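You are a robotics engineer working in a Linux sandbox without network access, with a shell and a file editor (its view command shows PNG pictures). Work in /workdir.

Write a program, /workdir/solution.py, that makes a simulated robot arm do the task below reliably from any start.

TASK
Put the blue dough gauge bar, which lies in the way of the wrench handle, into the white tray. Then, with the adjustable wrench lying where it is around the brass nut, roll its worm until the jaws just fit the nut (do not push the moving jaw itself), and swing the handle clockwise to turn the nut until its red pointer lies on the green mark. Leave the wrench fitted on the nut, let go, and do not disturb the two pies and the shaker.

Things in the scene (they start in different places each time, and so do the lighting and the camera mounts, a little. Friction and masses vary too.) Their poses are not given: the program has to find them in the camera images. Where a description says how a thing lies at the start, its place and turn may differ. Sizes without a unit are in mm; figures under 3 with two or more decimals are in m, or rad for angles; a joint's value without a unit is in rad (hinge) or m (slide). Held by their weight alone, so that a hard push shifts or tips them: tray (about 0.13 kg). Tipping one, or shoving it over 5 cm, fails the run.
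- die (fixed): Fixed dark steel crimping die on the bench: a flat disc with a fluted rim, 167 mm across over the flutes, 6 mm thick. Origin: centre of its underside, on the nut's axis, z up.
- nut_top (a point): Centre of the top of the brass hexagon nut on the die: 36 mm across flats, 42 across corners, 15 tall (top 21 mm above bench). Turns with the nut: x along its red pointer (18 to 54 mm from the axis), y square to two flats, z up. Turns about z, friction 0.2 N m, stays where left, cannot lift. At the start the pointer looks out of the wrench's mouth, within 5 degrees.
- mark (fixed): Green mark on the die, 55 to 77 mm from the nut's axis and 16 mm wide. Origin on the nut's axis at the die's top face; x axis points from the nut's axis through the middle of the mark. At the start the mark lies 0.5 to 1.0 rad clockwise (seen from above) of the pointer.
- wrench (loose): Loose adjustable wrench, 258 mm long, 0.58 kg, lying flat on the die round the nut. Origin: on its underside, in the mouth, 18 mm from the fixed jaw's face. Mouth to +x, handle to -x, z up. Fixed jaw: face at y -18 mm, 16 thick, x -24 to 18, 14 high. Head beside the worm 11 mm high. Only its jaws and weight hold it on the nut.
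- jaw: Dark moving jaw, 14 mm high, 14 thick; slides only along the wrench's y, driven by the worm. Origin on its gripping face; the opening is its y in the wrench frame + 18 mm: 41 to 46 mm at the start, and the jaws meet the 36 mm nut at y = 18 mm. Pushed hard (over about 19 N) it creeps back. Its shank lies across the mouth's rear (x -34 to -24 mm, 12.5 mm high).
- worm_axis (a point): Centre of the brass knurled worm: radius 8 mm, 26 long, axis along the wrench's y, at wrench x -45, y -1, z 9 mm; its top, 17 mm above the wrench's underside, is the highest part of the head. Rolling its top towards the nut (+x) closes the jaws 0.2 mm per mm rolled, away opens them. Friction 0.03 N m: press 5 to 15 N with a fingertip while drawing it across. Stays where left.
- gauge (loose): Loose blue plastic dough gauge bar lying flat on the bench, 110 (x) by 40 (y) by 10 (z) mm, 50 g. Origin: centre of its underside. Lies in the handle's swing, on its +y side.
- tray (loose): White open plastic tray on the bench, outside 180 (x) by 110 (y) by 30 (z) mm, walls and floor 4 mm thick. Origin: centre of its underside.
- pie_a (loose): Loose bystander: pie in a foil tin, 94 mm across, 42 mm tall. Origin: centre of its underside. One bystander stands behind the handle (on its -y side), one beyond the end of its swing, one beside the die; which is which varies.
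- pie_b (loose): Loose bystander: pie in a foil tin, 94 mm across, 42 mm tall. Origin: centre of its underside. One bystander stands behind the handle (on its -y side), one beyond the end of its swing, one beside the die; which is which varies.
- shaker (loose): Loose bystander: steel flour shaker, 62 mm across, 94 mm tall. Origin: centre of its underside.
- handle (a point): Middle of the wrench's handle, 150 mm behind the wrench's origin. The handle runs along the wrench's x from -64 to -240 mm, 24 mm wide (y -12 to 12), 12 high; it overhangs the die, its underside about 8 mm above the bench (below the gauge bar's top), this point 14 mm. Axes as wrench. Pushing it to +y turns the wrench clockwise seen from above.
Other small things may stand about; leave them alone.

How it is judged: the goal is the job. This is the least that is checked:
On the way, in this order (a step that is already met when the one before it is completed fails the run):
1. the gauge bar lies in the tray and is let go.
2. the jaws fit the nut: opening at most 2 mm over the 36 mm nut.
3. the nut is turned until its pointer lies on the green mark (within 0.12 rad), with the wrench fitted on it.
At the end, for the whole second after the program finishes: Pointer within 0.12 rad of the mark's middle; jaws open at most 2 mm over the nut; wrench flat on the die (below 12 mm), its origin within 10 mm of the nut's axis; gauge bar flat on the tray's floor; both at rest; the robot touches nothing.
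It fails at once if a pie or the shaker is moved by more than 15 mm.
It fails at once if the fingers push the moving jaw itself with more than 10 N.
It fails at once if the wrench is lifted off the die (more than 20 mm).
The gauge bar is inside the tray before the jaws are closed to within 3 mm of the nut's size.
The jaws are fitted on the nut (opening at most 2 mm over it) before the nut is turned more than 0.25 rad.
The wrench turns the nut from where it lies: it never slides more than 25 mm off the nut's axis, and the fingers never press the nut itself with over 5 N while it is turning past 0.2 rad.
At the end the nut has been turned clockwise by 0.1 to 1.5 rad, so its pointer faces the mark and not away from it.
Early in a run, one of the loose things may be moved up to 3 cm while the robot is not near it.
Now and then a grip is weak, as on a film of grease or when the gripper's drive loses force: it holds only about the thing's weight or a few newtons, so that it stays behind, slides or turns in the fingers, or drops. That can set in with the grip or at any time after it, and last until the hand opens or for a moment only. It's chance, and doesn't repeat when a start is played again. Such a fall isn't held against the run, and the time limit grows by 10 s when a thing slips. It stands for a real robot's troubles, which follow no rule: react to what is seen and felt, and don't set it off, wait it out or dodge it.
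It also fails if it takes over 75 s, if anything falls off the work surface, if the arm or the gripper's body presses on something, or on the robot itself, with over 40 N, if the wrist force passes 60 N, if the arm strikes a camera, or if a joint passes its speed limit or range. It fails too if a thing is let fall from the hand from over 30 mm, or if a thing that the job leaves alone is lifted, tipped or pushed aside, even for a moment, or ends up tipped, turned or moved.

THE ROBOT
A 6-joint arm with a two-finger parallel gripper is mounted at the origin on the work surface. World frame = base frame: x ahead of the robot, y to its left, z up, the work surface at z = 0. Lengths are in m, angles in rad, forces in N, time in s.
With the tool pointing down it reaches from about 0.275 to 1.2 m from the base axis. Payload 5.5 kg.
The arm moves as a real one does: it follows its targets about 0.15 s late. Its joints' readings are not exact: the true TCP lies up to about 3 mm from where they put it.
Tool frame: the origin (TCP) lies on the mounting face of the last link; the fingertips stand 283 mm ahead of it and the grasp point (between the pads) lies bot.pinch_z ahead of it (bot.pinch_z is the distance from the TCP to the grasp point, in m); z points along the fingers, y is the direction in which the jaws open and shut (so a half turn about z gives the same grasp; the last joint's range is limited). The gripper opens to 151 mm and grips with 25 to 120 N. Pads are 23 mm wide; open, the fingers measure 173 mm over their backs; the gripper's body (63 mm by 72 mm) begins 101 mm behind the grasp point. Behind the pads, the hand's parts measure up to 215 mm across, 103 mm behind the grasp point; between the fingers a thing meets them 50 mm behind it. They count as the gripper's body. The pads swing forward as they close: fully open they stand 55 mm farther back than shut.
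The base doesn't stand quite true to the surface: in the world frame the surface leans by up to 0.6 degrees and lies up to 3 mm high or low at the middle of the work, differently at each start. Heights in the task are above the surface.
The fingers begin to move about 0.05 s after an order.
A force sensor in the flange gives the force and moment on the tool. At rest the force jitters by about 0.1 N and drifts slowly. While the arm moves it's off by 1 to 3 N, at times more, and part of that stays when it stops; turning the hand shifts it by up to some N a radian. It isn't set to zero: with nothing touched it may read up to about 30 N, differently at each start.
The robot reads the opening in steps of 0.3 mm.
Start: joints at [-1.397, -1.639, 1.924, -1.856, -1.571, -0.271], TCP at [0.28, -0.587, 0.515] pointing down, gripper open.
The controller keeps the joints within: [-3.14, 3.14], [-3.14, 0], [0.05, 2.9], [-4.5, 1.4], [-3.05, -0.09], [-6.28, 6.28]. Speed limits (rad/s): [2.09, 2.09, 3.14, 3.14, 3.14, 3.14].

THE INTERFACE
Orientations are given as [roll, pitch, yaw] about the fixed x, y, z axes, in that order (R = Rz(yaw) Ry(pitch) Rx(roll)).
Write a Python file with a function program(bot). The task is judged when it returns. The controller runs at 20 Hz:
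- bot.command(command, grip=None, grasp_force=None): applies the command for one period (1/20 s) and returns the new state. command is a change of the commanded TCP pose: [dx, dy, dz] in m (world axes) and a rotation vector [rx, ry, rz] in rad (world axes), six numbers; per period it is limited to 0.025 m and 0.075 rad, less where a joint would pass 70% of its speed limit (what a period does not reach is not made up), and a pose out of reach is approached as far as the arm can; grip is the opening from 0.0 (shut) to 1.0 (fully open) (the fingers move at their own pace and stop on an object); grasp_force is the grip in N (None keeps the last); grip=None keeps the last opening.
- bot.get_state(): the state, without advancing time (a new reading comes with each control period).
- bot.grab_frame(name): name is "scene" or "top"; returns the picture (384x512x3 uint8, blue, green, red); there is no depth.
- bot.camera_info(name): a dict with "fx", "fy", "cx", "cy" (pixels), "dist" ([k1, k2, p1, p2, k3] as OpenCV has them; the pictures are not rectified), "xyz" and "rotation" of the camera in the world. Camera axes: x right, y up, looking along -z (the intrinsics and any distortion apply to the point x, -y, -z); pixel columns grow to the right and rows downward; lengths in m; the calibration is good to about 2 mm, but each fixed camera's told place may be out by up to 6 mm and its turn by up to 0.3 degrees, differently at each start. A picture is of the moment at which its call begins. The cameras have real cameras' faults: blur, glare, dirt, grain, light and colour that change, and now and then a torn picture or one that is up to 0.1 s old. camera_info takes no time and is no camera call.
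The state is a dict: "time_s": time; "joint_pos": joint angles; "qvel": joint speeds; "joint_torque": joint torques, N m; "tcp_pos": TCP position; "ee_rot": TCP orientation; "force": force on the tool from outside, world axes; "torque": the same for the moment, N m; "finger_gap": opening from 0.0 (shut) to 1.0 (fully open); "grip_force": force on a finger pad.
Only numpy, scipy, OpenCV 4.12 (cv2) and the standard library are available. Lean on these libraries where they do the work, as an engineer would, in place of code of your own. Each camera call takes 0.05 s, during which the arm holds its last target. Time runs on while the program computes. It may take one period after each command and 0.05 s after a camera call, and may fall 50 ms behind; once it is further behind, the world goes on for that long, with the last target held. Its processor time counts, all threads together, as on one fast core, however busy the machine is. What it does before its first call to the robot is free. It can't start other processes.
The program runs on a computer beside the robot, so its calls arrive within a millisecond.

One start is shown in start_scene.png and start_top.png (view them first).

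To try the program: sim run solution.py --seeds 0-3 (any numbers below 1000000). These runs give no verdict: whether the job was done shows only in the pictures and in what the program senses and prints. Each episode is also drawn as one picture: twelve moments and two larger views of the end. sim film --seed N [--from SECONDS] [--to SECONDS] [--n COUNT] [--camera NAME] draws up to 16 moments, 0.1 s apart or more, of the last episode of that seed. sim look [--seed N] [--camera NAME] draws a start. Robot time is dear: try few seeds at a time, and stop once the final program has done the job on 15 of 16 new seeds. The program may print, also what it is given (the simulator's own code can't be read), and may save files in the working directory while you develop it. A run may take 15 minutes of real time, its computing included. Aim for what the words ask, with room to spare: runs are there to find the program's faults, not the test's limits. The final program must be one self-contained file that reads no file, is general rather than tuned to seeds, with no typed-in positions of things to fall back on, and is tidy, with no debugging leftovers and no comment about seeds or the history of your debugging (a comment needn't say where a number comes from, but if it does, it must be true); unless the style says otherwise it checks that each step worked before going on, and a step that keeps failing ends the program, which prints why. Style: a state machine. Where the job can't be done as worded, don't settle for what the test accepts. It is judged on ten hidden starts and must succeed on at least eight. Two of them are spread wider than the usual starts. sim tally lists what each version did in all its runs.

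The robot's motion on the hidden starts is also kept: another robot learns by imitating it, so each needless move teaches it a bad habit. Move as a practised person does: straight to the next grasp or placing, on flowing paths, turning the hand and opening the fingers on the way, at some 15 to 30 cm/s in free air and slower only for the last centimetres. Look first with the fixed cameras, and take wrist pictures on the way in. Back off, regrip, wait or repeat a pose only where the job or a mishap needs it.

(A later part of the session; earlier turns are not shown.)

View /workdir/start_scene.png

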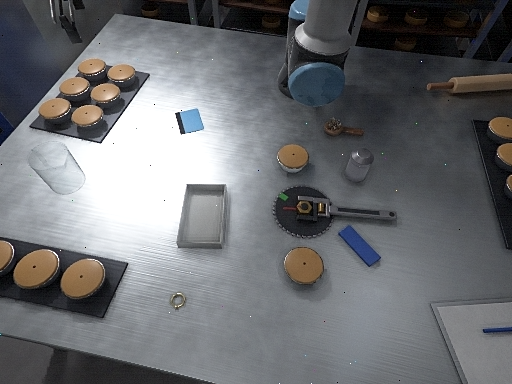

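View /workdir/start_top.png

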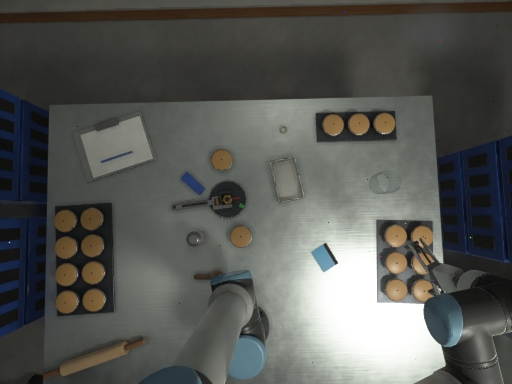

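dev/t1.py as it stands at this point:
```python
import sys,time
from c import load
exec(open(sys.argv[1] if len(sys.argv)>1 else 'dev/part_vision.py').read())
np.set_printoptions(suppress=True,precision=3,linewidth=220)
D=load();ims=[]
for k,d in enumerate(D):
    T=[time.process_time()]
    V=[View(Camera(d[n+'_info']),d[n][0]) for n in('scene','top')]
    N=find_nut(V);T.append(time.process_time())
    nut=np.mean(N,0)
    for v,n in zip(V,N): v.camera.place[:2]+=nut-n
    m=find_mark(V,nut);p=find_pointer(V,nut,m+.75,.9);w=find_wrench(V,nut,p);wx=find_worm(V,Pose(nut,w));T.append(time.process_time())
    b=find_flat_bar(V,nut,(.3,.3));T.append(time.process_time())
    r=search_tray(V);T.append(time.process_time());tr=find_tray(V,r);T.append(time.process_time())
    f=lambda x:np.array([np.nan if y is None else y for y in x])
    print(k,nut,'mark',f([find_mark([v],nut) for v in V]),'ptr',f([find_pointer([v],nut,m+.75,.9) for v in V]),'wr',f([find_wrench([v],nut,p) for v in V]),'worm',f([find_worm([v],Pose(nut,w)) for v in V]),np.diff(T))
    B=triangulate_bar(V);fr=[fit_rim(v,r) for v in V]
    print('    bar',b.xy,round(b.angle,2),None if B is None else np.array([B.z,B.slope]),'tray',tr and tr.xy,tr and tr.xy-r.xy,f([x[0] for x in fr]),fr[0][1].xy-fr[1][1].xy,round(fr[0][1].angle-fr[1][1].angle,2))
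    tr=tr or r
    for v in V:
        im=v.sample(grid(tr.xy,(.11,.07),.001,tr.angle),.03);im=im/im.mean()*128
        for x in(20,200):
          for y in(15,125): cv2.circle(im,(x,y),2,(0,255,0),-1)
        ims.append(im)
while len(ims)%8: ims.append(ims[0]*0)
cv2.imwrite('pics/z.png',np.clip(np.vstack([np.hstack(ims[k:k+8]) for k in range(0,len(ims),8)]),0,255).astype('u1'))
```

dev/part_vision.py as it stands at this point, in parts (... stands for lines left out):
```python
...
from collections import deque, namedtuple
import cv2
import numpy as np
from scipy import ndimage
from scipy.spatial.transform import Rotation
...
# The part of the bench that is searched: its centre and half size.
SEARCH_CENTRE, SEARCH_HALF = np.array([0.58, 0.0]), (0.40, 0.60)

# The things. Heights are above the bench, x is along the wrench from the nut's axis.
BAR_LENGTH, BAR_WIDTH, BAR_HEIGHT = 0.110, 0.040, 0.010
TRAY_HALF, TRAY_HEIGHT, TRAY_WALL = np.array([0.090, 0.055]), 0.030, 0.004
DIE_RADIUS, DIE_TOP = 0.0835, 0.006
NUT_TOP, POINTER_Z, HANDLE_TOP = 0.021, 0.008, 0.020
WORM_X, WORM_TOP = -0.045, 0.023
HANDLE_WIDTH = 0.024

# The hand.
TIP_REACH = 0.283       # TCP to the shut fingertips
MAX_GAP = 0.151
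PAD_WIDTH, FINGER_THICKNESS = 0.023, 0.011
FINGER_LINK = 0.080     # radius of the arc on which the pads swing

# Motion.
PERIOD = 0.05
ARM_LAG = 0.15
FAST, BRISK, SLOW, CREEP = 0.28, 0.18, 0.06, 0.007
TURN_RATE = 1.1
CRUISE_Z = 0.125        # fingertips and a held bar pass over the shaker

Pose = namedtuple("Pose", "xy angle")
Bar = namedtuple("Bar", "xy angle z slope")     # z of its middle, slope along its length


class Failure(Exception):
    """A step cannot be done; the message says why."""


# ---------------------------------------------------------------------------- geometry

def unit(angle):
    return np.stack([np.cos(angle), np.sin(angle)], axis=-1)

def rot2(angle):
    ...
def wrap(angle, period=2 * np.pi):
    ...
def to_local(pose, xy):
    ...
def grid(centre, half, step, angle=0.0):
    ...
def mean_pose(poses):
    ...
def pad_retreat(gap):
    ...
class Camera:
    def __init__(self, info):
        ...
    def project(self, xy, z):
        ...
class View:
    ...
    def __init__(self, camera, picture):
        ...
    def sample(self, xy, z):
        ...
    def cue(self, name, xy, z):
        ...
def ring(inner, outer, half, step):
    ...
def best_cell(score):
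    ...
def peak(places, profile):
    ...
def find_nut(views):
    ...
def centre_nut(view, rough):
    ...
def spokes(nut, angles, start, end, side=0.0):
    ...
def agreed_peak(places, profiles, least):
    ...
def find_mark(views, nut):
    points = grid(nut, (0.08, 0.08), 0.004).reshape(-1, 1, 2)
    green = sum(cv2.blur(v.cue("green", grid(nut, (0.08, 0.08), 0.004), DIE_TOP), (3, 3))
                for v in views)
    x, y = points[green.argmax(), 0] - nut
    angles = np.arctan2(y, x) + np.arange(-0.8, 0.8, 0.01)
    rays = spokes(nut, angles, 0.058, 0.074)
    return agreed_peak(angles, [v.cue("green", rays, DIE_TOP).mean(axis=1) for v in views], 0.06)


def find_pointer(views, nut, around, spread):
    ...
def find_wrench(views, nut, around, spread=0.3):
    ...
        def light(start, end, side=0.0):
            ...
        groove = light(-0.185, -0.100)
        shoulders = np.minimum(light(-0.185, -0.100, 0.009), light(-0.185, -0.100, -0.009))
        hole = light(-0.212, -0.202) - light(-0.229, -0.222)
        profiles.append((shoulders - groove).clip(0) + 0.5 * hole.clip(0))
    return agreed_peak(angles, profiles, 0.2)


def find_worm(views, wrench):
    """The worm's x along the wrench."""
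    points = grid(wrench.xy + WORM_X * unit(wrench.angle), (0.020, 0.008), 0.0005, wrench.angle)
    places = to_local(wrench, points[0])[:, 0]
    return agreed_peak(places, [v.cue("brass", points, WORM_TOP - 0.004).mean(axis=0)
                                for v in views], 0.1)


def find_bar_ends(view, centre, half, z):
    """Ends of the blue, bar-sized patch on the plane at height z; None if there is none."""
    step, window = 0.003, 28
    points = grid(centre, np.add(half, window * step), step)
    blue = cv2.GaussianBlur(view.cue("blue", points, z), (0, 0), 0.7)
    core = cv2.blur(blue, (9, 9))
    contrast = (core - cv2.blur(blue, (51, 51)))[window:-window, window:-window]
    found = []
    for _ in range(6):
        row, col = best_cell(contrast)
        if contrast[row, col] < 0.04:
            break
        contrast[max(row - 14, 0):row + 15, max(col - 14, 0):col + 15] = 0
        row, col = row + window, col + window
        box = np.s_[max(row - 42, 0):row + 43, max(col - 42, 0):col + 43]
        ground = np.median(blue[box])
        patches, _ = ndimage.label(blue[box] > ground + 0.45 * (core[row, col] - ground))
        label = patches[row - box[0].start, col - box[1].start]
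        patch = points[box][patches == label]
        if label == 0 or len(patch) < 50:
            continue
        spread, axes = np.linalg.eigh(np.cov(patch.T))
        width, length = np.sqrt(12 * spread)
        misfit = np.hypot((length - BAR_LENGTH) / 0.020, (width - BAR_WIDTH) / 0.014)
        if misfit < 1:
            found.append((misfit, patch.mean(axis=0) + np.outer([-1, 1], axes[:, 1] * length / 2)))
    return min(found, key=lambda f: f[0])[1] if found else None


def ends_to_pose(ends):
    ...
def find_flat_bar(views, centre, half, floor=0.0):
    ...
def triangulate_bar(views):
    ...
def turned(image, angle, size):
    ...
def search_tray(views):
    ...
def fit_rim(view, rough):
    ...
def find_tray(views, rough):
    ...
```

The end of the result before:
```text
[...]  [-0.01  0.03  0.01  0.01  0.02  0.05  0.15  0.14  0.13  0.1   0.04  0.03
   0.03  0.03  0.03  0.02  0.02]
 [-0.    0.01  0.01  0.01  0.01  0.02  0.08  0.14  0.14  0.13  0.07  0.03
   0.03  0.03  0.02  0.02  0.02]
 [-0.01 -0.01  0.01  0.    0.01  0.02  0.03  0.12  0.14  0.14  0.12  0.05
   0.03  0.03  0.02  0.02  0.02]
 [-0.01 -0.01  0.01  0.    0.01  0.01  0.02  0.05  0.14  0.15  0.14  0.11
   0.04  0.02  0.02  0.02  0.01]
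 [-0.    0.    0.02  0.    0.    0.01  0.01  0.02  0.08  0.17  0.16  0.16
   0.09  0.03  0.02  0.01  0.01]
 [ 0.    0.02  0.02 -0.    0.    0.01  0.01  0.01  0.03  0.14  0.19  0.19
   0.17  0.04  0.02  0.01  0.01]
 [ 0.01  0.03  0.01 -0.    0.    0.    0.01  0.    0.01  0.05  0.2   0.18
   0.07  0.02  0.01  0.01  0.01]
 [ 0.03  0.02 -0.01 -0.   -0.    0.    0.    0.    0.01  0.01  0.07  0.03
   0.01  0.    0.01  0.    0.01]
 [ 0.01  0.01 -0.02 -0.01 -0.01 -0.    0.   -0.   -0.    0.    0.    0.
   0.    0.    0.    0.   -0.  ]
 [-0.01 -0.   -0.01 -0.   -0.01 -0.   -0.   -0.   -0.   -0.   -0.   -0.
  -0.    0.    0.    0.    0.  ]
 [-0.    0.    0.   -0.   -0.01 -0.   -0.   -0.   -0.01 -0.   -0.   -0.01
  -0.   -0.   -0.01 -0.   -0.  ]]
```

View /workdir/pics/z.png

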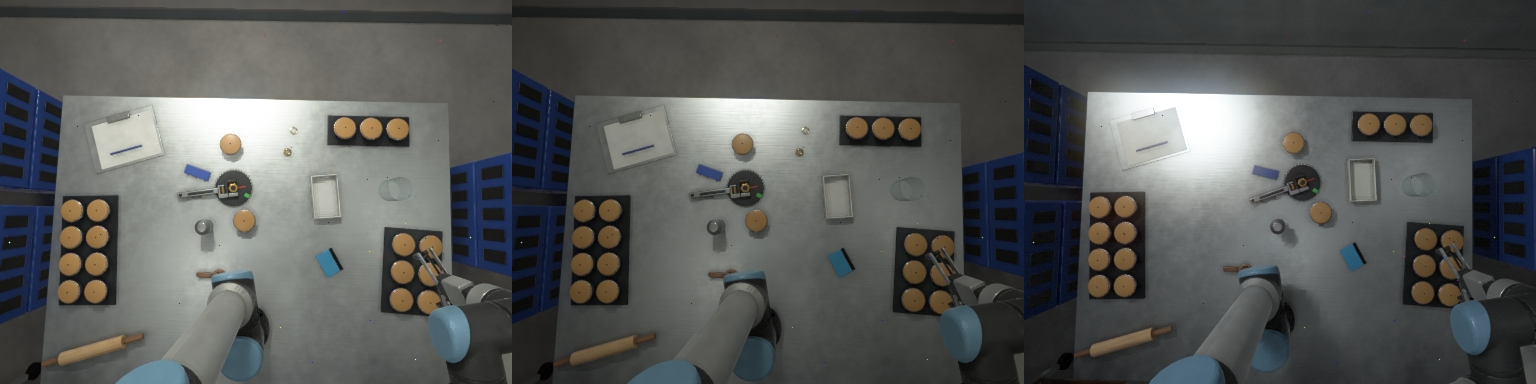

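```bash
cd /workdir; python3 - <<'E'
s=open('dev/part_vision.py').read()
s=s.replace('cv2.GaussianBlur(view.cue("blue", points, z), (0, 0), 0.7)','cv2.GaussianBlur(view.cue("blue", points, z).clip(-0.05), (0, 0), 0.7)').replace("for _ in range(6):\n        row","for _ in range(10):\n        row")
s=s.replace("0.021, 0.008, 0.020","0.021, 0.007, 0.020")
a=s.index("def find_worm");b=s.index("def find_bar_ends")
s=s[:a]+'''def find_seat(views, nut, angle):
    """How far the wrench's origin lies ahead of the nut's axis, from its groove and hole."""
    shifts = np.arange(-0.020, 0.012, 0.0005)
    across = np.linspace(-0.003, 0.003, 4)[:, None, None] * unit(angle + np.pi / 2)
    profiles = []
    for view in views:
        def rise(x):
            ahead, behind = (nut + across + (x + shifts[:, None] + d) * unit(angle)
                             for d in (0.003, -0.003))
            return np.mean(view.cue("light", ahead, HANDLE_TOP)
                           - view.cue("light", behind, HANDLE_TOP), axis=0)
        profiles.append(rise(-0.085) - rise(-0.195) + rise(-0.221))
    return agreed_peak(shifts, profiles, 0.4)


'''+s[b:]
s=s.replace('''    points = grid(nut, (0.08, 0.08), 0.004).reshape(-1, 1, 2)
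    green = sum(cv2.blur(v.cue("green", grid(nut, (0.08, 0.08), 0.004), DIE_TOP), (3, 3))
                for v in views)
    x, y = points[green.argmax(), 0] - nut
''','''    points = grid(nut, (0.08, 0.08), 0.004)
    green = cv2.blur(sum(v.cue("green", points, DIE_TOP) for v in views), (3, 3))
    x, y = points[best_cell(green)] - nut
''')
open('dev/part_vision.py','w').write(s)
t=open('dev/t1.py').read().replace("find_worm(V,Pose(nut,w))","find_seat(V,nut,w)").replace("find_worm([v],Pose(nut,w))","find_seat([v],nut,w)")
open('dev/t1.py','w').write(t)
E
python3 dev/t1.py | cut -c1-130
cat > dev/part_job.py <<'E'


# ------------------------------------------------------------------------------ motion

class Arm:
    """Moves the downward-pointing hand. A pose is [x, y, z of the shut fingertips, yaw].

    A lead point runs straight from goal to goal and the hand follows its moving average,
    which rounds the corners and ramps the speed.
    """

    BLEND = np.hanning(12)[1:-1] / np.hanning(12).sum()

    def __init__(self, bot):
        self.bot = bot
        self.state = bot.get_state()
        self.forces = deque([self.state["force"]], maxlen=12)
        self.sent = np.append(self.place, self.state["ee_rot"][2])
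        self.gap = self.state["finger_gap"] * MAX_GAP
        self.speed = FAST
        self.restart(self.sent)

    @property
    def place(self):
        return self.state["tcp_pos"] - [0, 0, TIP_REACH]

    @property
    def force(self):
        return self.state["force"]

    @property
    def opening(self):
        return self.state["finger_gap"] * MAX_GAP

    def restart(self, pose):
        self.goal, self.lead = np.array(pose), np.array(pose)
        self.trail = deque([self.lead] * len(self.BLEND), maxlen=len(self.BLEND))

    def tick(self, periods=1):
        """Sends one command, which covers `periods` periods of the path."""
        for _ in range(periods):
            ahead = self.goal - self.lead
            time = max(np.linalg.norm(ahead[:3]) / self.speed, abs(ahead[3]) / TURN_RATE)
            self.lead = self.lead + ahead * PERIOD / time if time > PERIOD else self.goal
            self.trail.append(self.lead)
        step = self.BLEND @ np.array(self.trail) - self.sent
        step /= max(1, np.linalg.norm(step[:3]) / 0.022, abs(step[3]) / 0.06)
        self.state = self.bot.command([*step[:3], 0, 0, step[3]], self.gap / MAX_GAP, GRIP_FORCE)
        self.sent = self.sent + step
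        self.forces.append(self.force)

    def put(self, xy, z):
        """One period straight to a nearby pose, for work in contact."""
        self.restart([*xy, z, self.sent[3]])
        self.tick()

    def aim(self, speed, xy=None, z=None, yaw=None):
        goal = self.goal.copy()
        for part, value in ((np.s_[:2], xy), (2, z), (3, yaw)):
            if value is not None:
                goal[part] = value
        self.goal, self.speed = goal, speed

    def remaining(self):
        ahead = self.goal - self.lead
        return max(np.linalg.norm(ahead[:3]), 0.01 * abs(ahead[3]))

    def run(self, short_by=0.0, unless=lambda: False):
        """Leads on to within `short_by` of the goal; False if `unless` cut that short."""
        while self.remaining() > short_by:
            self.tick()
            if unless():
                return False
        return True

    def go(self, speed, xy=None, z=None, yaw=None, unless=lambda: False):
        self.aim(speed, xy, z, yaw)
        return self.run(unless=unless)

    def wait(self, done, limit):
        for _ in range(round(limit / PERIOD)):
            if done():
                return
            self.tick()

    def settle(self, within=0.001):
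        self.wait(lambda: np.linalg.norm(self.place - self.goal[:3]) < within, 1.2)

    def photo(self, name):
        """A picture taken in passing: the path is fed ahead for the time the call takes."""
        self.tick(periods=2)
        return self.bot.grab_frame(name)

    def nearest_yaw(self, angle, xy):
        """The equivalent of `angle` that takes least turning and suits the last joint."""
        yaw = self.sent[3] + wrap(angle - self.sent[3], np.pi)
        swing = np.arctan2(xy[1], xy[0]) - np.arctan2(self.place[1], self.place[0])
        last_joint = self.state["joint_pos"][5] + swing - (yaw - self.sent[3])
        return yaw + np.pi * np.sign(last_joint) * (abs(last_joint) > 5.0)

    def resting_force(self):
        """The sensor's reading from just before now, as the zero for a coming touch."""
        return np.median(list(self.forces)[:-3], axis=0)

    def descend(self, near, lowest, creep=CREEP):
        """Goes down briskly, creeps from `near` to `lowest`, and says if it touched anything.

        After a touch the caller's next command has to relieve the arm.
        """
        zero = self.resting_force()[2]

        def touched():
            if self.force[2] - zero > 10:
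                return True
            creeping = self.place[2] < near + 0.003
            return creeping and self.force[2] - self.resting_force()[2] > 2

        for z, speed in ((near + 0.012, BRISK), (near, SLOW), (lowest, creep)):
            if z < self.lead[2] and not self.go(speed, z=z, unless=touched):
                return True
        self.wait(lambda: touched() or self.place[2] < lowest + 0.0005, 1.0)
        return touched()


# --------------------------------------------------------------------------------- job

class Job:
    """The state machine. Each state is a method that returns the next state, or None."""

    MAX_VISITS = 4

    def __init__(self, bot):
        self.arm = Arm(bot)
        self.cameras = {name: Camera(bot.camera_info(name)) for name in ("scene", "top")}
        self.views = []
        self.trouble = ""       # why the last step has to be done again
        self.bench = 0.0        # world z of the bench, once felt
        self.nut = self.mark = self.wrench = self.tray = self.bar = None
        self.seat = 0.0         # the wrench's origin, ahead of the nut's axis
        self.felt_shift = np.zeros(2)   # where the worm was felt, less where it was seen
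        self.hold = (np.zeros(2), 0.0)  # the held bar's middle and underside, from the hand
        self.rolled = 0.0
        self.rolling_drags = []

    def run(self):
        state, visits = self.survey, {}
        while state:
            name = state.__name__
            visits[name] = visits.get(name, 0) + 1
            if visits[name] > self.MAX_VISITS:
                raise Failure(f"{name} keeps failing: {self.trouble}")
            state = state()

    def again(self, state, trouble):
        self.trouble = trouble
        print(f"{self.arm.state['time_s']:.1f} s: {trouble}")
        return state

    def look(self):
        self.views = [View(camera, self.arm.photo(name)) for name, camera in self.cameras.items()]
        return self.views

    def update_wrench(self):
        """Refreshes the wrench's pose from the last look; says if it was seen."""
        angle = find_wrench(self.views, self.nut, self.wrench)
        seat = None if angle is None else find_seat(self.views, self.nut, angle)
        if seat is not None:
            self.wrench, self.seat = angle, seat
        return seat is not None

    def stand_aside(self):
        """Takes the arm out of both cameras' view of the work."""
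        arm = self.arm
        arm.go(BRISK, z=self.bench + CRUISE_Z)
        bearing = np.arctan2(self.nut[1], self.nut[0]) - 0.75
        arm.go(FAST, xy=0.5 * unit(bearing), z=self.bench + CRUISE_Z + 0.05)
        arm.settle(0.02)

    # -- looking

    def survey(self):
        """Finds everything, and brings the two cameras to agree on the nut."""
        views = self.look()
        nuts = find_nut(views)
        if nuts is None:
            return self.again(self.survey, "the nut and its mark are not seen")
        self.nut = np.mean(nuts, axis=0)
        for view, nut in zip(views, nuts):
            view.camera.place[:2] += self.nut - nut
        self.mark = find_mark(views, self.nut)
        if self.mark is None:
            return self.again(self.survey, "the green mark is not seen")
        pointer = find_pointer(views, self.nut, self.mark + 0.8, 0.9)
        if pointer is None:
            return self.again(self.survey, "the red pointer is not seen")
        self.wrench = pointer
        if not self.update_wrench():
            return self.again(self.survey, "the wrench is not seen on the nut")
        self.tray = find_tray(views, search_tray(views))
        if self.tray is None:
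            return self.again(self.survey, "the tray is not seen")
        self.bar = find_flat_bar(views, self.nut, (0.3, 0.3))
        if self.bar is None:
            return self.again(self.survey, "the gauge bar is not seen")
        return self.reach_for_bar

    def seek_bar(self):
        """Finds the bar after it was missed, lost or badly laid down."""
        self.arm.gap = BAR_OPENINGS[0] if self.arm.place[2] > 0.06 else self.arm.gap
        self.arm.go(BRISK, z=self.bench + CRUISE_Z)
        self.arm.settle(0.01)
        bar = self.resting_bar()
        if bar is None:
            self.stand_aside()
            bar = self.resting_bar()
        if bar is None:
            return self.again(self.seek_bar, "the gauge bar is not seen")
        self.bar = bar
        return self.reach_for_worm if self.lies_in_tray(bar) else self.pick_bar

    def resting_bar(self):
        """The bar in a new look. One view is enough only where it can but lie flat."""
        views = self.look()
        self.update_wrench()
        self.tray = find_tray(views, self.tray) or self.tray
        flat = find_flat_bar(views, SEARCH_CENTRE, SEARCH_HALF)
        if flat is None:
            return None
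        under = self.relief(grid(flat.xy, (0.054, 0.018), 0.006, flat.angle))
        if under.max() <= TRAY_WALL:
            return flat._replace(z=flat.z + under.max())
        return triangulate_bar(views)

    def lies_in_tray(self, bar):
        corners = grid(bar.xy, (BAR_LENGTH / 2, BAR_WIDTH / 2), 0.005, bar.angle)
        inside = np.all(np.abs(to_local(self.tray, corners)) < TRAY_HALF + 0.003)
        return inside and bar.z < TRAY_WALL + BAR_HEIGHT + 0.002 and abs(bar.slope) < 0.12

    def relief(self, points):
        """Height of the die, wrench, tray and pies at a grid of points."""
        x, y = np.moveaxis(to_local(Pose(self.nut, self.wrench), points), -1, 0)
        outside_tray = (np.abs(to_local(self.tray, points)) - TRAY_HALF).max(axis=-1)
        on_die = np.hypot(x, y) < DIE_RADIUS
        brassy = np.max([v.cue("brass", points, PIE_TOP) for v in self.views], axis=0) > 0.3
        return np.max([
            DIE_TOP * on_die,
            WORM_TOP * ((-0.066 < x) & (x < 0.022) & (-0.035 < y) & (y < 0.043)),
            HANDLE_TOP * ((-0.242 < x) & (x < 0) & (np.abs(y) < HANDLE_WIDTH / 2)),
            TRAY_WALL * (outside_tray < 0),
            TRAY_HEIGHT * (np.abs(outside_tray + TRAY_WALL / 2) < TRAY_WALL),
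            PIE_TOP * ndimage.binary_opening(brassy & ~on_die),
        ], axis=0)

    # -- the gauge bar

    def plan_grasp(self):
        """Where along the bar, how wide and how low the fingers get the best hold of it."""
        bar, options = self.bar, []
        for along in (0, -0.012, 0.012, -0.024, 0.024, -0.038, 0.038):
            xy = bar.xy + along * unit(bar.angle)
            underside = max(bar.z + bar.slope * along - BAR_HEIGHT / 2, 0)
            for gap in BAR_OPENINGS:
                half = (PAD_WIDTH / 2 + 0.005, gap / 2 + FINGER_THICKNESS + 0.004)
                points = grid(xy, half, 0.003, bar.angle)
                beside = np.abs(to_local(Pose(xy, bar.angle), points)[..., 1]) > BAR_WIDTH / 2
                floor = self.relief(points)[beside].max()
                tips = max(floor, underside) + TIP_CLEARANCE
                merit = underside - tips - 0.06 * abs(along) + 0.2 * gap
                options.append((merit, Grasp(xy, gap, tips, underside, floor)))
        grasp = max(options, key=lambda o: o[0])[1]
        if grasp.tips > grasp.underside + BAR_HEIGHT - 0.001:
            raise Failure("there is no room for the fingers beside the gauge bar")
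        return grasp

    def aim_above(self, grasp):
        self.arm.gap = grasp.gap
        self.arm.aim(FAST, grasp.xy, self.bench + CRUISE_Z,
                     self.arm.nearest_yaw(self.bar.angle, grasp.xy))

    def reach_for_bar(self):
        """Heads for the bar and looks again on the way in, in case it has been moved."""
        self.aim_above(self.plan_grasp())
        self.arm.run(short_by=0.07)
        bar = find_flat_bar(self.look(), self.bar.xy, (0.06, 0.06))
        self.bar = bar or self.bar
        return self.pick_bar

    def pick_bar(self):
        arm, grasp = self.arm, self.plan_grasp()
        self.aim_above(grasp)
        arm.run()
        swing = pad_retreat(grasp.gap) - pad_retreat(BAR_WIDTH)
        if grasp.floor <= DIE_TOP and grasp.underside < grasp.floor + 0.004:
            # The bar is too thin to be taken by sight: feel for the ground beside it.
            ground = self.bench + grasp.floor - pad_retreat(grasp.gap)
            touched = arm.descend(ground + 0.006, ground - 0.012)
            if touched and grasp.floor == 0 and arm.place[2] < ground + 0.008:
                self.bench += arm.place[2] - ground
        else:
            z = self.bench + grasp.tips - pad_retreat(BAR_WIDTH)
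            touched = arm.descend(z + 0.003, z, creep=CREEP / 2)
        if touched:
            # The pads swing down as they close, so the hand rises by as much first.
            z = arm.place[2] + swing + TIP_CLEARANCE
            arm.put(arm.sent[:2], z)
            arm.wait(lambda: arm.place[2] > z - swing, 0.5)
        arm.gap = BAR_SQUEEZE
        arm.wait(lambda: arm.state["grip_force"] > GRIP_FORCE / 2 or not self.holding(), 0.6)
        if not self.holding() or arm.opening > BAR_WIDTH + 0.006:
            arm.gap = grasp.gap
            return self.again(self.seek_bar, "the fingers did not close on the gauge bar")
        lowest = grasp.underside - abs(self.bar.slope) * 0.01
        self.hold = (to_local(Pose(grasp.xy, arm.sent[3]), self.bar.xy),
                     self.bench + lowest - arm.goal[2])
        return self.place_bar

    def holding(self):
        return self.arm.opening > BAR_WIDTH - 0.006

    def place_bar(self):
        arm = self.arm
        offset, underside = self.hold

        def lost():
            return not self.holding()

        def aim_at_tray():
            yaw = arm.nearest_yaw(self.tray.angle, self.tray.xy)
            arm.aim(FAST, self.tray.xy - rot2(yaw) @ offset, yaw=yaw)

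        if arm.go(BRISK, z=self.bench + CRUISE_Z, unless=lost):
            aim_at_tray()
            if arm.run(short_by=0.18, unless=lost):
                self.tray = find_tray(self.look(), self.tray) or self.tray
                aim_at_tray()
                arm.run(unless=lost)
        if lost():
            arm.aim(FAST, arm.lead[:2], yaw=arm.lead[3])
            return self.again(self.seek_bar, "the gauge bar slipped from the fingers")
        floor = self.bench + TRAY_WALL - underside
        touched = arm.descend(floor + 0.005, floor - 0.008)
        arm.gap = BAR_RELEASE
        arm.put(arm.sent[:2], arm.place[2] + 0.001 * touched)
        arm.wait(lambda: arm.opening > BAR_WIDTH + 0.004, 0.5)
        return self.leave_tray

    def leave_tray(self):
        """Starts for the worm and checks on the way that the bar lies in the tray."""
        arm = self.arm
        arm.go(BRISK, z=self.bench + CRUISE_Z)
        self.aim_above_worm()
        arm.run(short_by=0.02)
        for _ in range(2):
            bar = find_flat_bar(self.look(), self.tray.xy, (0.07, 0.07), TRAY_WALL)
            if bar is not None and self.lies_in_tray(bar):
                self.update_wrench()
                return self.reach_for_worm
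        return self.again(self.seek_bar, "the gauge bar is not seen lying in the tray")

    # -- the worm

    def along_wrench(self, x, y=0.0):
        return self.nut + self.felt_shift + rot2(self.wrench) @ (x, y)

    def aim_above_worm(self):
        xy = self.along_wrench(self.seat + WORM_X - 0.002, -0.001)
        self.arm.gap = 0.0
        self.arm.aim(FAST, xy, self.bench + CRUISE_Z, self.arm.nearest_yaw(self.wrench, xy))

    def reach_for_worm(self):
        self.aim_above_worm()
        self.arm.run()
        top = self.bench + WORM_TOP
        if not self.arm.descend(top + 0.004, top - 0.005, creep=0.005):
            self.arm.go(BRISK, z=self.bench + CRUISE_Z)
            self.stand_aside()
            self.look()
            self.update_wrench()
            return self.again(self.reach_for_worm, "the fingertips did not find the worm")
        return self.roll_worm

    def roll_worm(self):
        """Draws the shut fingertips over the worm, stroke by stroke, until it stalls."""
        arm, forward = self.arm, unit(self.wrench)
        zero = arm.resting_force()
        z = arm.place[2] - 0.0005
        arm.put(arm.sent[:2], z)
        length, edge = PAD_WIDTH + 0.004, None
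        while self.rolled < MOST_ROLL:
            outcome, z = self.stroke(length, z, zero)
            here = arm.place[:2]
            if outcome == "stalled" and self.rolled > LEAST_ROLL:
                arm.put(here - 0.001 * forward, z + 0.004)
                return self.straddle_handle
            if outcome == "stalled":
                arm.put(here - 0.001 * forward, z + 0.004)
                arm.go(SLOW, z=z + 0.012)
                self.felt_shift += 0.006 * forward
                return self.again(self.reach_for_worm, "the fingertips caught behind the worm")
            if outcome == "ran off" or edge is None:
                edge = here
            if outcome == "ran off":
                self.felt_shift += forward * ((edge - self.along_wrench(RUN_OFF_X)) @ forward)
            length = PAD_WIDTH - 0.0035
            self.hop(edge - (length + 0.003) * forward, z)
        raise Failure("the worm does not stall: the jaws have not met the nut")

    def stroke(self, length, z, zero):
        """One stroke at steady pressure. Returns how it ended and the height that pressed."""
        arm, forward = self.arm, unit(self.wrench)
        start, drawn, pressing_z, pressed = arm.sent[:2], 0.0, z, False
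        for _ in range(round(3.0 / PERIOD)):
            press, drag = (arm.force - zero)[2], -(arm.force - zero)[:2] @ forward
            rolling = np.median(self.rolling_drags) if len(self.rolling_drags) > 4 else 6.5
            if drag > rolling + STALL_RISE:
                return "stalled", pressing_z
            if pressed and press < 0.45 * PRESS:
                return "ran off", pressing_z
            if drawn >= length:
                return "done", pressing_z
            if press > 0.8 * PRESS:
                pressed, pressing_z = True, z
            if press > 0.4 * PRESS:
                drawn += STROKE_SPEED * PERIOD
                self.rolled += STROKE_SPEED * PERIOD
                if pressed and drawn > 0.007:
                    self.rolling_drags.append(drag)
            if arm.place[2] < z + 0.0007:
                z += np.clip(7e-6 * (press - PRESS), -1e-4, 1e-4)
            arm.put(start + drawn * forward, z)
        raise Failure("the fingertips cannot press on the worm")

    def hop(self, xy, z):
        """A low arc back to the start of the next stroke."""
        start = self.arm.sent[:2]
        for phase in np.linspace(0, np.pi, 11)[1:]:
            self.arm.put(start + (xy - start) * (1 - np.cos(phase)) / 2, z + 0.004 * np.sin(phase))

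    # -- the handle

    def straddle_handle(self):
        """Sets a finger either side of the handle, loosely, so the wrench pivots on the nut."""
        arm = self.arm
        arm.go(BRISK, z=self.bench + 0.055)
        arm.gap = HANDLE_OPENING
        arm.aim(FAST, self.along_wrench(-HANDLE_REACH))
        arm.run(short_by=0.12)
        self.look()
        self.update_wrench()
        xy = self.along_wrench(-HANDLE_REACH)
        arm.go(FAST, xy, yaw=arm.sent[3] + wrap(self.wrench - arm.sent[3], np.pi))
        zero = arm.resting_force()[2]

        def touched():
            return arm.force[2] - zero > 6

        arm.go(0.1, z=self.bench + 0.010, unless=touched)
        arm.wait(lambda: touched() or arm.place[2] < self.bench + 0.014, 1.0)
        if touched():
            arm.put(arm.sent[:2], arm.place[2] + 0.005)
            return self.again(self.straddle_handle, "a finger landed on something")
        arm.gap = HANDLE_WIDTH + 2 * HANDLE_PLAY
        self.hand_angle = self.wrench
        self.swing_to = self.mark - HANDLE_PLAY / HANDLE_REACH - 0.01
        return self.swing_handle

    def swing_handle(self):
        """Carries the handle round the nut's axis, then reads the pointer."""
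        arm = self.arm
        turn = wrap(self.swing_to - self.hand_angle)
        zero, yaw = arm.resting_force(), arm.goal[3]
        centre = self.nut + self.felt_shift

        def blocked():
            return np.linalg.norm(arm.force - zero) > 20

        steps = int(np.ceil(abs(turn) * HANDLE_REACH / (SWING_SPEED * PERIOD)))
        for share in np.linspace(0, 1, steps + 1)[1:]:
            # Drifting slightly inwards, the pad's friction keeps the mouth on the nut.
            reach = HANDLE_REACH - 0.004 * abs(turn) * share
            if not arm.go(FAST, centre - reach * unit(self.hand_angle + share * turn),
                          yaw=yaw + share * turn, unless=blocked):
                raise Failure("the handle is blocked")
        self.hand_angle += turn
        self.wrench = self.hand_angle
        arm.settle()
        error = self.pointer_error()
        if error is None or abs(error) < 0.05:
            return self.let_go
        reverse = error * turn > 0
        self.swing_to -= error + reverse * np.sign(error) * 2 * HANDLE_PLAY / HANDLE_REACH
        return self.again(self.swing_handle, f"the pointer is {error:+.2f} rad off the mark")

    def pointer_error(self):
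        pointer = find_pointer(self.look(), self.nut, self.mark + 0.4, 1.2)
        return None if pointer is None else pointer - self.mark

    def let_go(self):
        """Lifts the hand clear and checks the finished job."""
        arm = self.arm
        arm.gap = HANDLE_OPENING
        arm.tick()
        arm.go(BRISK, z=self.bench + CRUISE_Z)
        arm.settle(0.005)
        error = self.pointer_error()
        if error is None or not self.update_wrench():
            self.stand_aside()
            error = self.pointer_error()
            if error is None or not self.update_wrench():
                raise Failure("the pointer and the wrench cannot be seen to check them")
        if abs(self.seat) > 0.010:
            raise Failure("the wrench has slid off the nut")
        if abs(error) > 0.08:
            return self.again(self.straddle_handle, f"the pointer is {error:+.2f} rad off the mark")
        print(f"Done: the pointer is {error:+.3f} rad from the middle of the mark.")
        return None


def program(bot):
    job = Job(bot)
    try:
        job.run()
    except Failure as failure:
        print(f"Stopped: {failure}")
        job.arm.restart(job.arm.sent)
        job.arm.go(BRISK, z=max(job.arm.sent[2], job.bench + CRUISE_Z))
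        job.arm.settle(0.005)
E
python3 - <<'E'
s=open('/workdir/dev/part_vision.py').read()
s=s.replace("HANDLE_WIDTH = 0.024\n","HANDLE_WIDTH = 0.024\nPIE_TOP = 0.042\n")
s=s.replace('''
Pose = namedtuple''','''
# Taking the bar.
GRIP_FORCE = 40
BAR_OPENINGS = (0.068, 0.056)
BAR_SQUEEZE = 0.026     # closing no further, empty pads stay clear of the bench
BAR_RELEASE = 0.050
TIP_CLEARANCE = 0.0025

# Rolling the worm.
PRESS, STALL_RISE = 11.0, 4.0
STROKE_SPEED = 0.02
LEAST_ROLL, MOST_ROLL = 0.010, 0.110    # the jaws need 25 to 50 mm if nothing slips
RUN_OFF_X = -0.028      # the fingertips' middle as their rear edge rolls off the worm

# Swinging the handle.
HANDLE_REACH = 0.200
HANDLE_OPENING, HANDLE_PLAY = 0.054, 0.003
SWING_SPEED = 0.13

Pose = namedtuple''')
s=s.replace('''

class Failure''','''Grasp = namedtuple("Grasp", "xy gap tips underside floor")


class Failure''',1).replace("length\nGrasp","length\nGrasp")
s=s.replace("ARM_LAG = 0.15\n","")
open('/workdir/solution.py','w').write(s+open('/workdir/dev/part_job.py').read())
E
cat > dev/harness.py <<'E'

# ---- development harness
import pickle as _pk, time as _tm, traceback as _tb
_program=program
DROP_AT=None
class _Bot:
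    def __init__(s,b): s.b=b; s.log=[]; s.frames=[]; s.tag=''; s.job=None; s.drop=0; s.dropped=False
    def __getattr__(s,n): return getattr(s.b,n)
    def command(s,c,g=None,f=None):
        if DROP_AT and not s.dropped and s.tag=='place_bar' and DROP_AT(s.job): s.drop=5; s.dropped=True
        st=s.b.command(c,.42 if s.drop else g,f); s.drop=max(0,s.drop-1)
        s.log.append((s.tag,s.job.arm.sent+[*c[:3],c[5]],g,st)); return st
    def grab_frame(s,n):
        im=s.b.grab_frame(n); s.frames.append((s.tag,n,s.b.get_state()['time_s'],im)); return im
def program(bot):
    B=_Bot(bot); ev=[]
    for n in 'survey seek_bar reach_for_bar pick_bar place_bar leave_tray reach_for_worm roll_worm straddle_handle swing_handle let_go'.split():
        def mk(n,f):
            def w(self):
                B.tag=n;B.job=self; ev.append('%s@%.1f'%(n,bot.get_state()['time_s'])); return f(self)
            w.__name__=n; return w
        setattr(Job,n,mk(n,getattr(Job,n)))
    try: _program(B)
    except Exception: print(_tb.format_exc()[-700:])
    finally:
        j=B.job; print(' '.join(ev))
        print('bench %.1f shift %s rolled %.0f drag %.1f seat %.1f wrench-mark %.3f'%(j.bench*1e3,(j.felt_shift*1e3).round(1),j.rolled*1e3,np.median(j.rolling_drags or [0]),j.seat*1e3,wrap(j.wrench-j.mark)),'drift',((j.arm.place-j.arm.sent[:3])*1e3).round(1),round(wrap(j.arm.state['ee_rot'][2]-j.arm.sent[3]),3))
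        name='run_%.0f_%.0f'%(j.nut[0]*1e3,j.nut[1]*1e3); print(name)
        _pk.dump(dict(log=B.log,frames=B.frames,info={n:bot.camera_info(n) for n in('scene','top')},cams={n:c.place for n,c in j.cameras.items()},nut=j.nut,mark=j.mark,wrench=j.wrench,tray=tuple(j.tray)),open('/workdir/data/%s.pkl'%name,'wb'))
E
cat > dev/go.sh <<'E'
cd /workdir; cat solution.py dev/harness.py > dev/try.py; [ -n "$2" ] && echo "$2" >> dev/try.py; sim run dev/try.py --seeds $1
E
sed -n 55,70p solution.py; bash dev/go.sh 3
```

```text
0 [ 0.549 -0.021] mark [-1.8   -1.803] ptr [-1.004 -1.025] wr [-0.999 -1.014] worm [0.001 0.   ] [0.055 0.006 0.015 0.029 0.014]
    bar [0.543 0.154] 1.38 [ 0.005 -0.035] tray [ 0.619 -0.23 ] [-0.009  0.002] [0.127 0.08 ] [0.002 0.002] 0.03
1 [ 0.523 -0.018] mark [-2.199 -2.205] ptr [-1.525 -1.508] wr [-1.463 -1.478] worm [0.    0.001] [0.04  0.006 0.013 0.029 0.016]
    bar [0.6   0.124] 0.98 [0.009 0.019] tray [ 0.564 -0.238] [-0.008  0.002] [0.138 0.072] [ 0.004 -0.   ] 0.03
2 [ 0.59  -0.116] mark [-2.099 -2.088] ptr [-1.235 -1.232] wr [-1.191 -1.191] worm [0.001 0.001] [0.037 0.006 0.011 0.028 0.014]
    bar [0.63  0.043] 1.36 [ 0.005 -0.008] tray [ 0.607 -0.368] [0.003 0.   ] [0.138 0.126] [0.002 0.004] 0.03
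3 [0.493 0.101] mark [-2.291 -2.302] ptr [-1.311 -1.343] wr [-1.345 -1.369] worm [0.001 0.002] [0.037 0.006 0.014 0.029 0.014]
    bar [0.558 0.246] 1.1 [0.005 0.008] tray [ 0.641 -0.308] [-0.008  0.001] [0.149 0.136] [ 0.008 -0.001] 0.0
4 [ 0.575 -0.065] mark [-2.364 -2.374] ptr [-1.493 -1.517] wr [-1.464 -1.48 ] worm [-0.001  0.001] [0.054 0.009 0.017 0.044 0.024]
    bar [0.651 0.069] 1.27 [ 0.005 -0.009] tray [ 0.587 -0.384] [-0.004 -0.011] [0.105 0.079] [ 0.001 -0.004] 0.03
5 [0.533 0.06 ] mark [-2.409 -2.414] ptr [-1.466 -1.465] wr [-1.451 -1.464] worm [ 0.001 -0.   ] [0.059 0.009 0.018 0.043 0.023]
    bar [0.608 0.217] 1.11 [0.008 0.027] tray [ 0.575 -0.277] [-0.001  0.003] [0.135 0.113] [0.002 0.006] 0.03
6 [0.575 0.075] mark [-2.048 -2.055] ptr [-1.428 -1.422] wr [-1.399 -1.398] worm [-0.001  0.   ] [0.054 0.009 0.014 0.029 0.016]
    bar [0.638 0.234] 1.26 [0.005 0.001] tray [ 0.55  -0.314] [ 0.003 -0.005] [0.129 0.11 ] [ 0.002 -0.002] 0.0
7 [ 0.658 -0.061] mark [-2.139 -2.136] ptr [-1.334 -1.331] wr [-1.333 -1.347] worm [-0. -0.] [0.041 0.006 0.016 0.03  0.015]
    bar [0.714 0.091] 0.96 [ 0.005 -0.02 ] tray [ 0.526 -0.25 ] [-0.006 -0.01 ] [0.133 0.073] [0. 0.] 0.0
8 [ 0.64  -0.024] mark [-1.916 -1.905] ptr [-1.068 -1.071] wr [-1.109 -1.11 ] worm [0.001 0.   ] [0.049 0.006 0.014 0.029 0.013]
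    bar [0.658 0.135] 1.43 [0.005 0.01 ] tray [ 0.554 -0.336] [-0.004 -0.007] [0.113 0.103] [-0.  0.] -0.02
9 [ 0.496 -0.101] mark [-1.716 -1.729] ptr [-1.041 -1.06 ] wr [-1.126 -1.13 ] worm [0.001 0.001] [0.037 0.005 0.014 0.029 0.014]
    bar [0.522 0.053] 1.49 [0.006 0.012] tray [ 0.535 -0.283] [-0.005  0.002] [0.149 0.103] [0.002 0.002] 0.03
10 [ 0.56  -0.012] mark [-2.078 -2.079] ptr [-1.444 -1.437] wr [-1.411 -1.432] worm [0.001 0.001] [0.041 0.006 0.012 0.028 0.013]
    bar [0.638 0.13 ] 1.19 [ 0.006 -0.019] tray [ 0.574 -0.298] [-0.01  -0.009] [0.115 0.033] [ 0.006 -0.   ] -0.05
11 [ 0.462 -0.039] mark [-2.407 -2.411] ptr [-1.529 -1.546] wr [-1.481 -1.479] worm [0.002 0.001] [0.038 0.007 0.015 0.028 0.014]
    bar [0.544 0.126] 0.97 [ 0.005 -0.004] tray [ 0.467 -0.418] [-0.001 -0.002] [0.132 0.069] [-0.002  0.   ] 0.0
HANDLE_OPENING, HANDLE_PLAY = 0.054, 0.003
SWING_SPEED = 0.13

Pose = namedtuple("Pose", "xy angle")
Bar = namedtuple("Bar", "xy angle z slope")     # z of its middle, slope along its length
Grasp = namedtuple("Grasp", "xy gap tips underside floor")


class Failure(Exception):
    """A step cannot be done; the message says why."""


# ---------------------------------------------------------------------------- geometry

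def unit(angle):
    return np.stack([np.cos(angle), np.sin(angle)], axis=-1)
seed 3: ran (24.79 s, 0.09 s of it while the program computed)
  peaks (forces smoothed over 0.04 s; joint_speed as a share of its limit): {'wrist_N': 24.07, 'joint_speed': 0.46}
  printed:
    Done: the pointer is -0.007 rad from the middle of the mark.
    survey@0.0 reach_for_bar@0.3 pick_bar@2.9 place_bar@5.7 leave_tray@10.1 reach_for_worm@12.1 roll_worm@14.2 straddle_handle@18.3 swing_handle@19.9 let_go@22.1
    bench -1.8 shift [ 0.4 -0.9] rolled 52 drag 4.8 seat 5.1 wrench-mark -0.008 drift [ 0.  -0.  -0.6] -0.0
    run_590_-116
seed 3 drawn, picture: /workdir/pics/film_15_3.png
1 run
```

View /workdir/pics/film_15_3.png

```bash
cd /workdir; cat > dev/plot.py <<'E'
import pickle,sys,numpy as np,cv2
def plot(name):
    K=pickle.load(open('data/%s.pkl'%name,'rb'));L=K['log']
    t=np.array([l[3]['time_s'] for l in L]);P=np.array([l[3]['tcp_pos'] for l in L])-[0,0,.283];F=np.array([l[3]['force'] for l in L]);F=F-F[0]
    v=np.r_[0,np.linalg.norm(np.diff(P,axis=0),axis=1)/np.diff(t)]
    W=1600;im=np.full((330,W,3),255,'u1');X=(t/max(30,t[-1])*W).astype(int)
    def ln(y,s,o,c): cv2.polylines(im,[np.c_[X,(o-y*s).astype(int)]],False,c,1,cv2.LINE_AA)
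    for k in range(0,31,10): cv2.line(im,(0,320-k*5),(W,320-k*5),(220,220,220))
    ln(v,400,150,(0,150,0));ln(P[:,2],600,150,(200,0,0));ln(np.array([l[3]['finger_gap'] for l in L]),150,150,(150,150,150))
    ln(F[:,2],5,320,(200,0,0));ln(np.linalg.norm(F[:,:2],axis=1),5,320,(0,0,220));ln(np.array([l[3]['grip_force'] for l in L]),1,320,(150,150,150))
    for i in range(1,len(L)):
        if L[i][0]!=L[i-1][0]: cv2.line(im,(X[i],0),(X[i],330),(200,200,200));cv2.putText(im,L[i][0],(X[i],12),0,.4,(0,0,0))
    cv2.putText(im,name,(W-150,30),0,.5,(0,0,0))
    return im
cv2.imwrite('pics/p.png',np.vstack([plot(n) for n in sys.argv[1:]]))
E
cat > dev/ends.py <<'E'
import pickle,sys
src=open('solution.py').read();exec(src)
ims=[]
for name in sys.argv[1:]:
    K=pickle.load(open('data/%s.pkl'%name,'rb'));cam=Camera(K['info']['scene']);cam.place=K['cams']['scene']
    f=[x for x in K['frames'] if x[1]=='scene'][-1][3];v=View(cam,f)
    a=v.sample(grid(K['nut']+.005*unit(K['wrench']),(.085,.05),.0005,K['wrench']),.02);b=v.sample(grid(K['tray'][0],(.1,.1),.001,K['tray'][1]),.01)
    im=np.hstack([a/np.percentile(a,97),b/np.percentile(b,97)]).clip(0,1)**.7*255;im=im.astype('u1');cv2.putText(im,name,(3,12),0,.45,(0,255,255));ims.append(im)
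while len(ims)%3: ims.append(ims[0]*0)
cv2.imwrite('pics/e.png',np.vstack([np.hstack(ims[k:k+3]) for k in range(0,len(ims),3)]))
E
python3 dev/plot.py run_590_-116; python3 dev/ends.py run_590_-116
```

View /workdir/pics/p.png

View /workdir/pics/e.png

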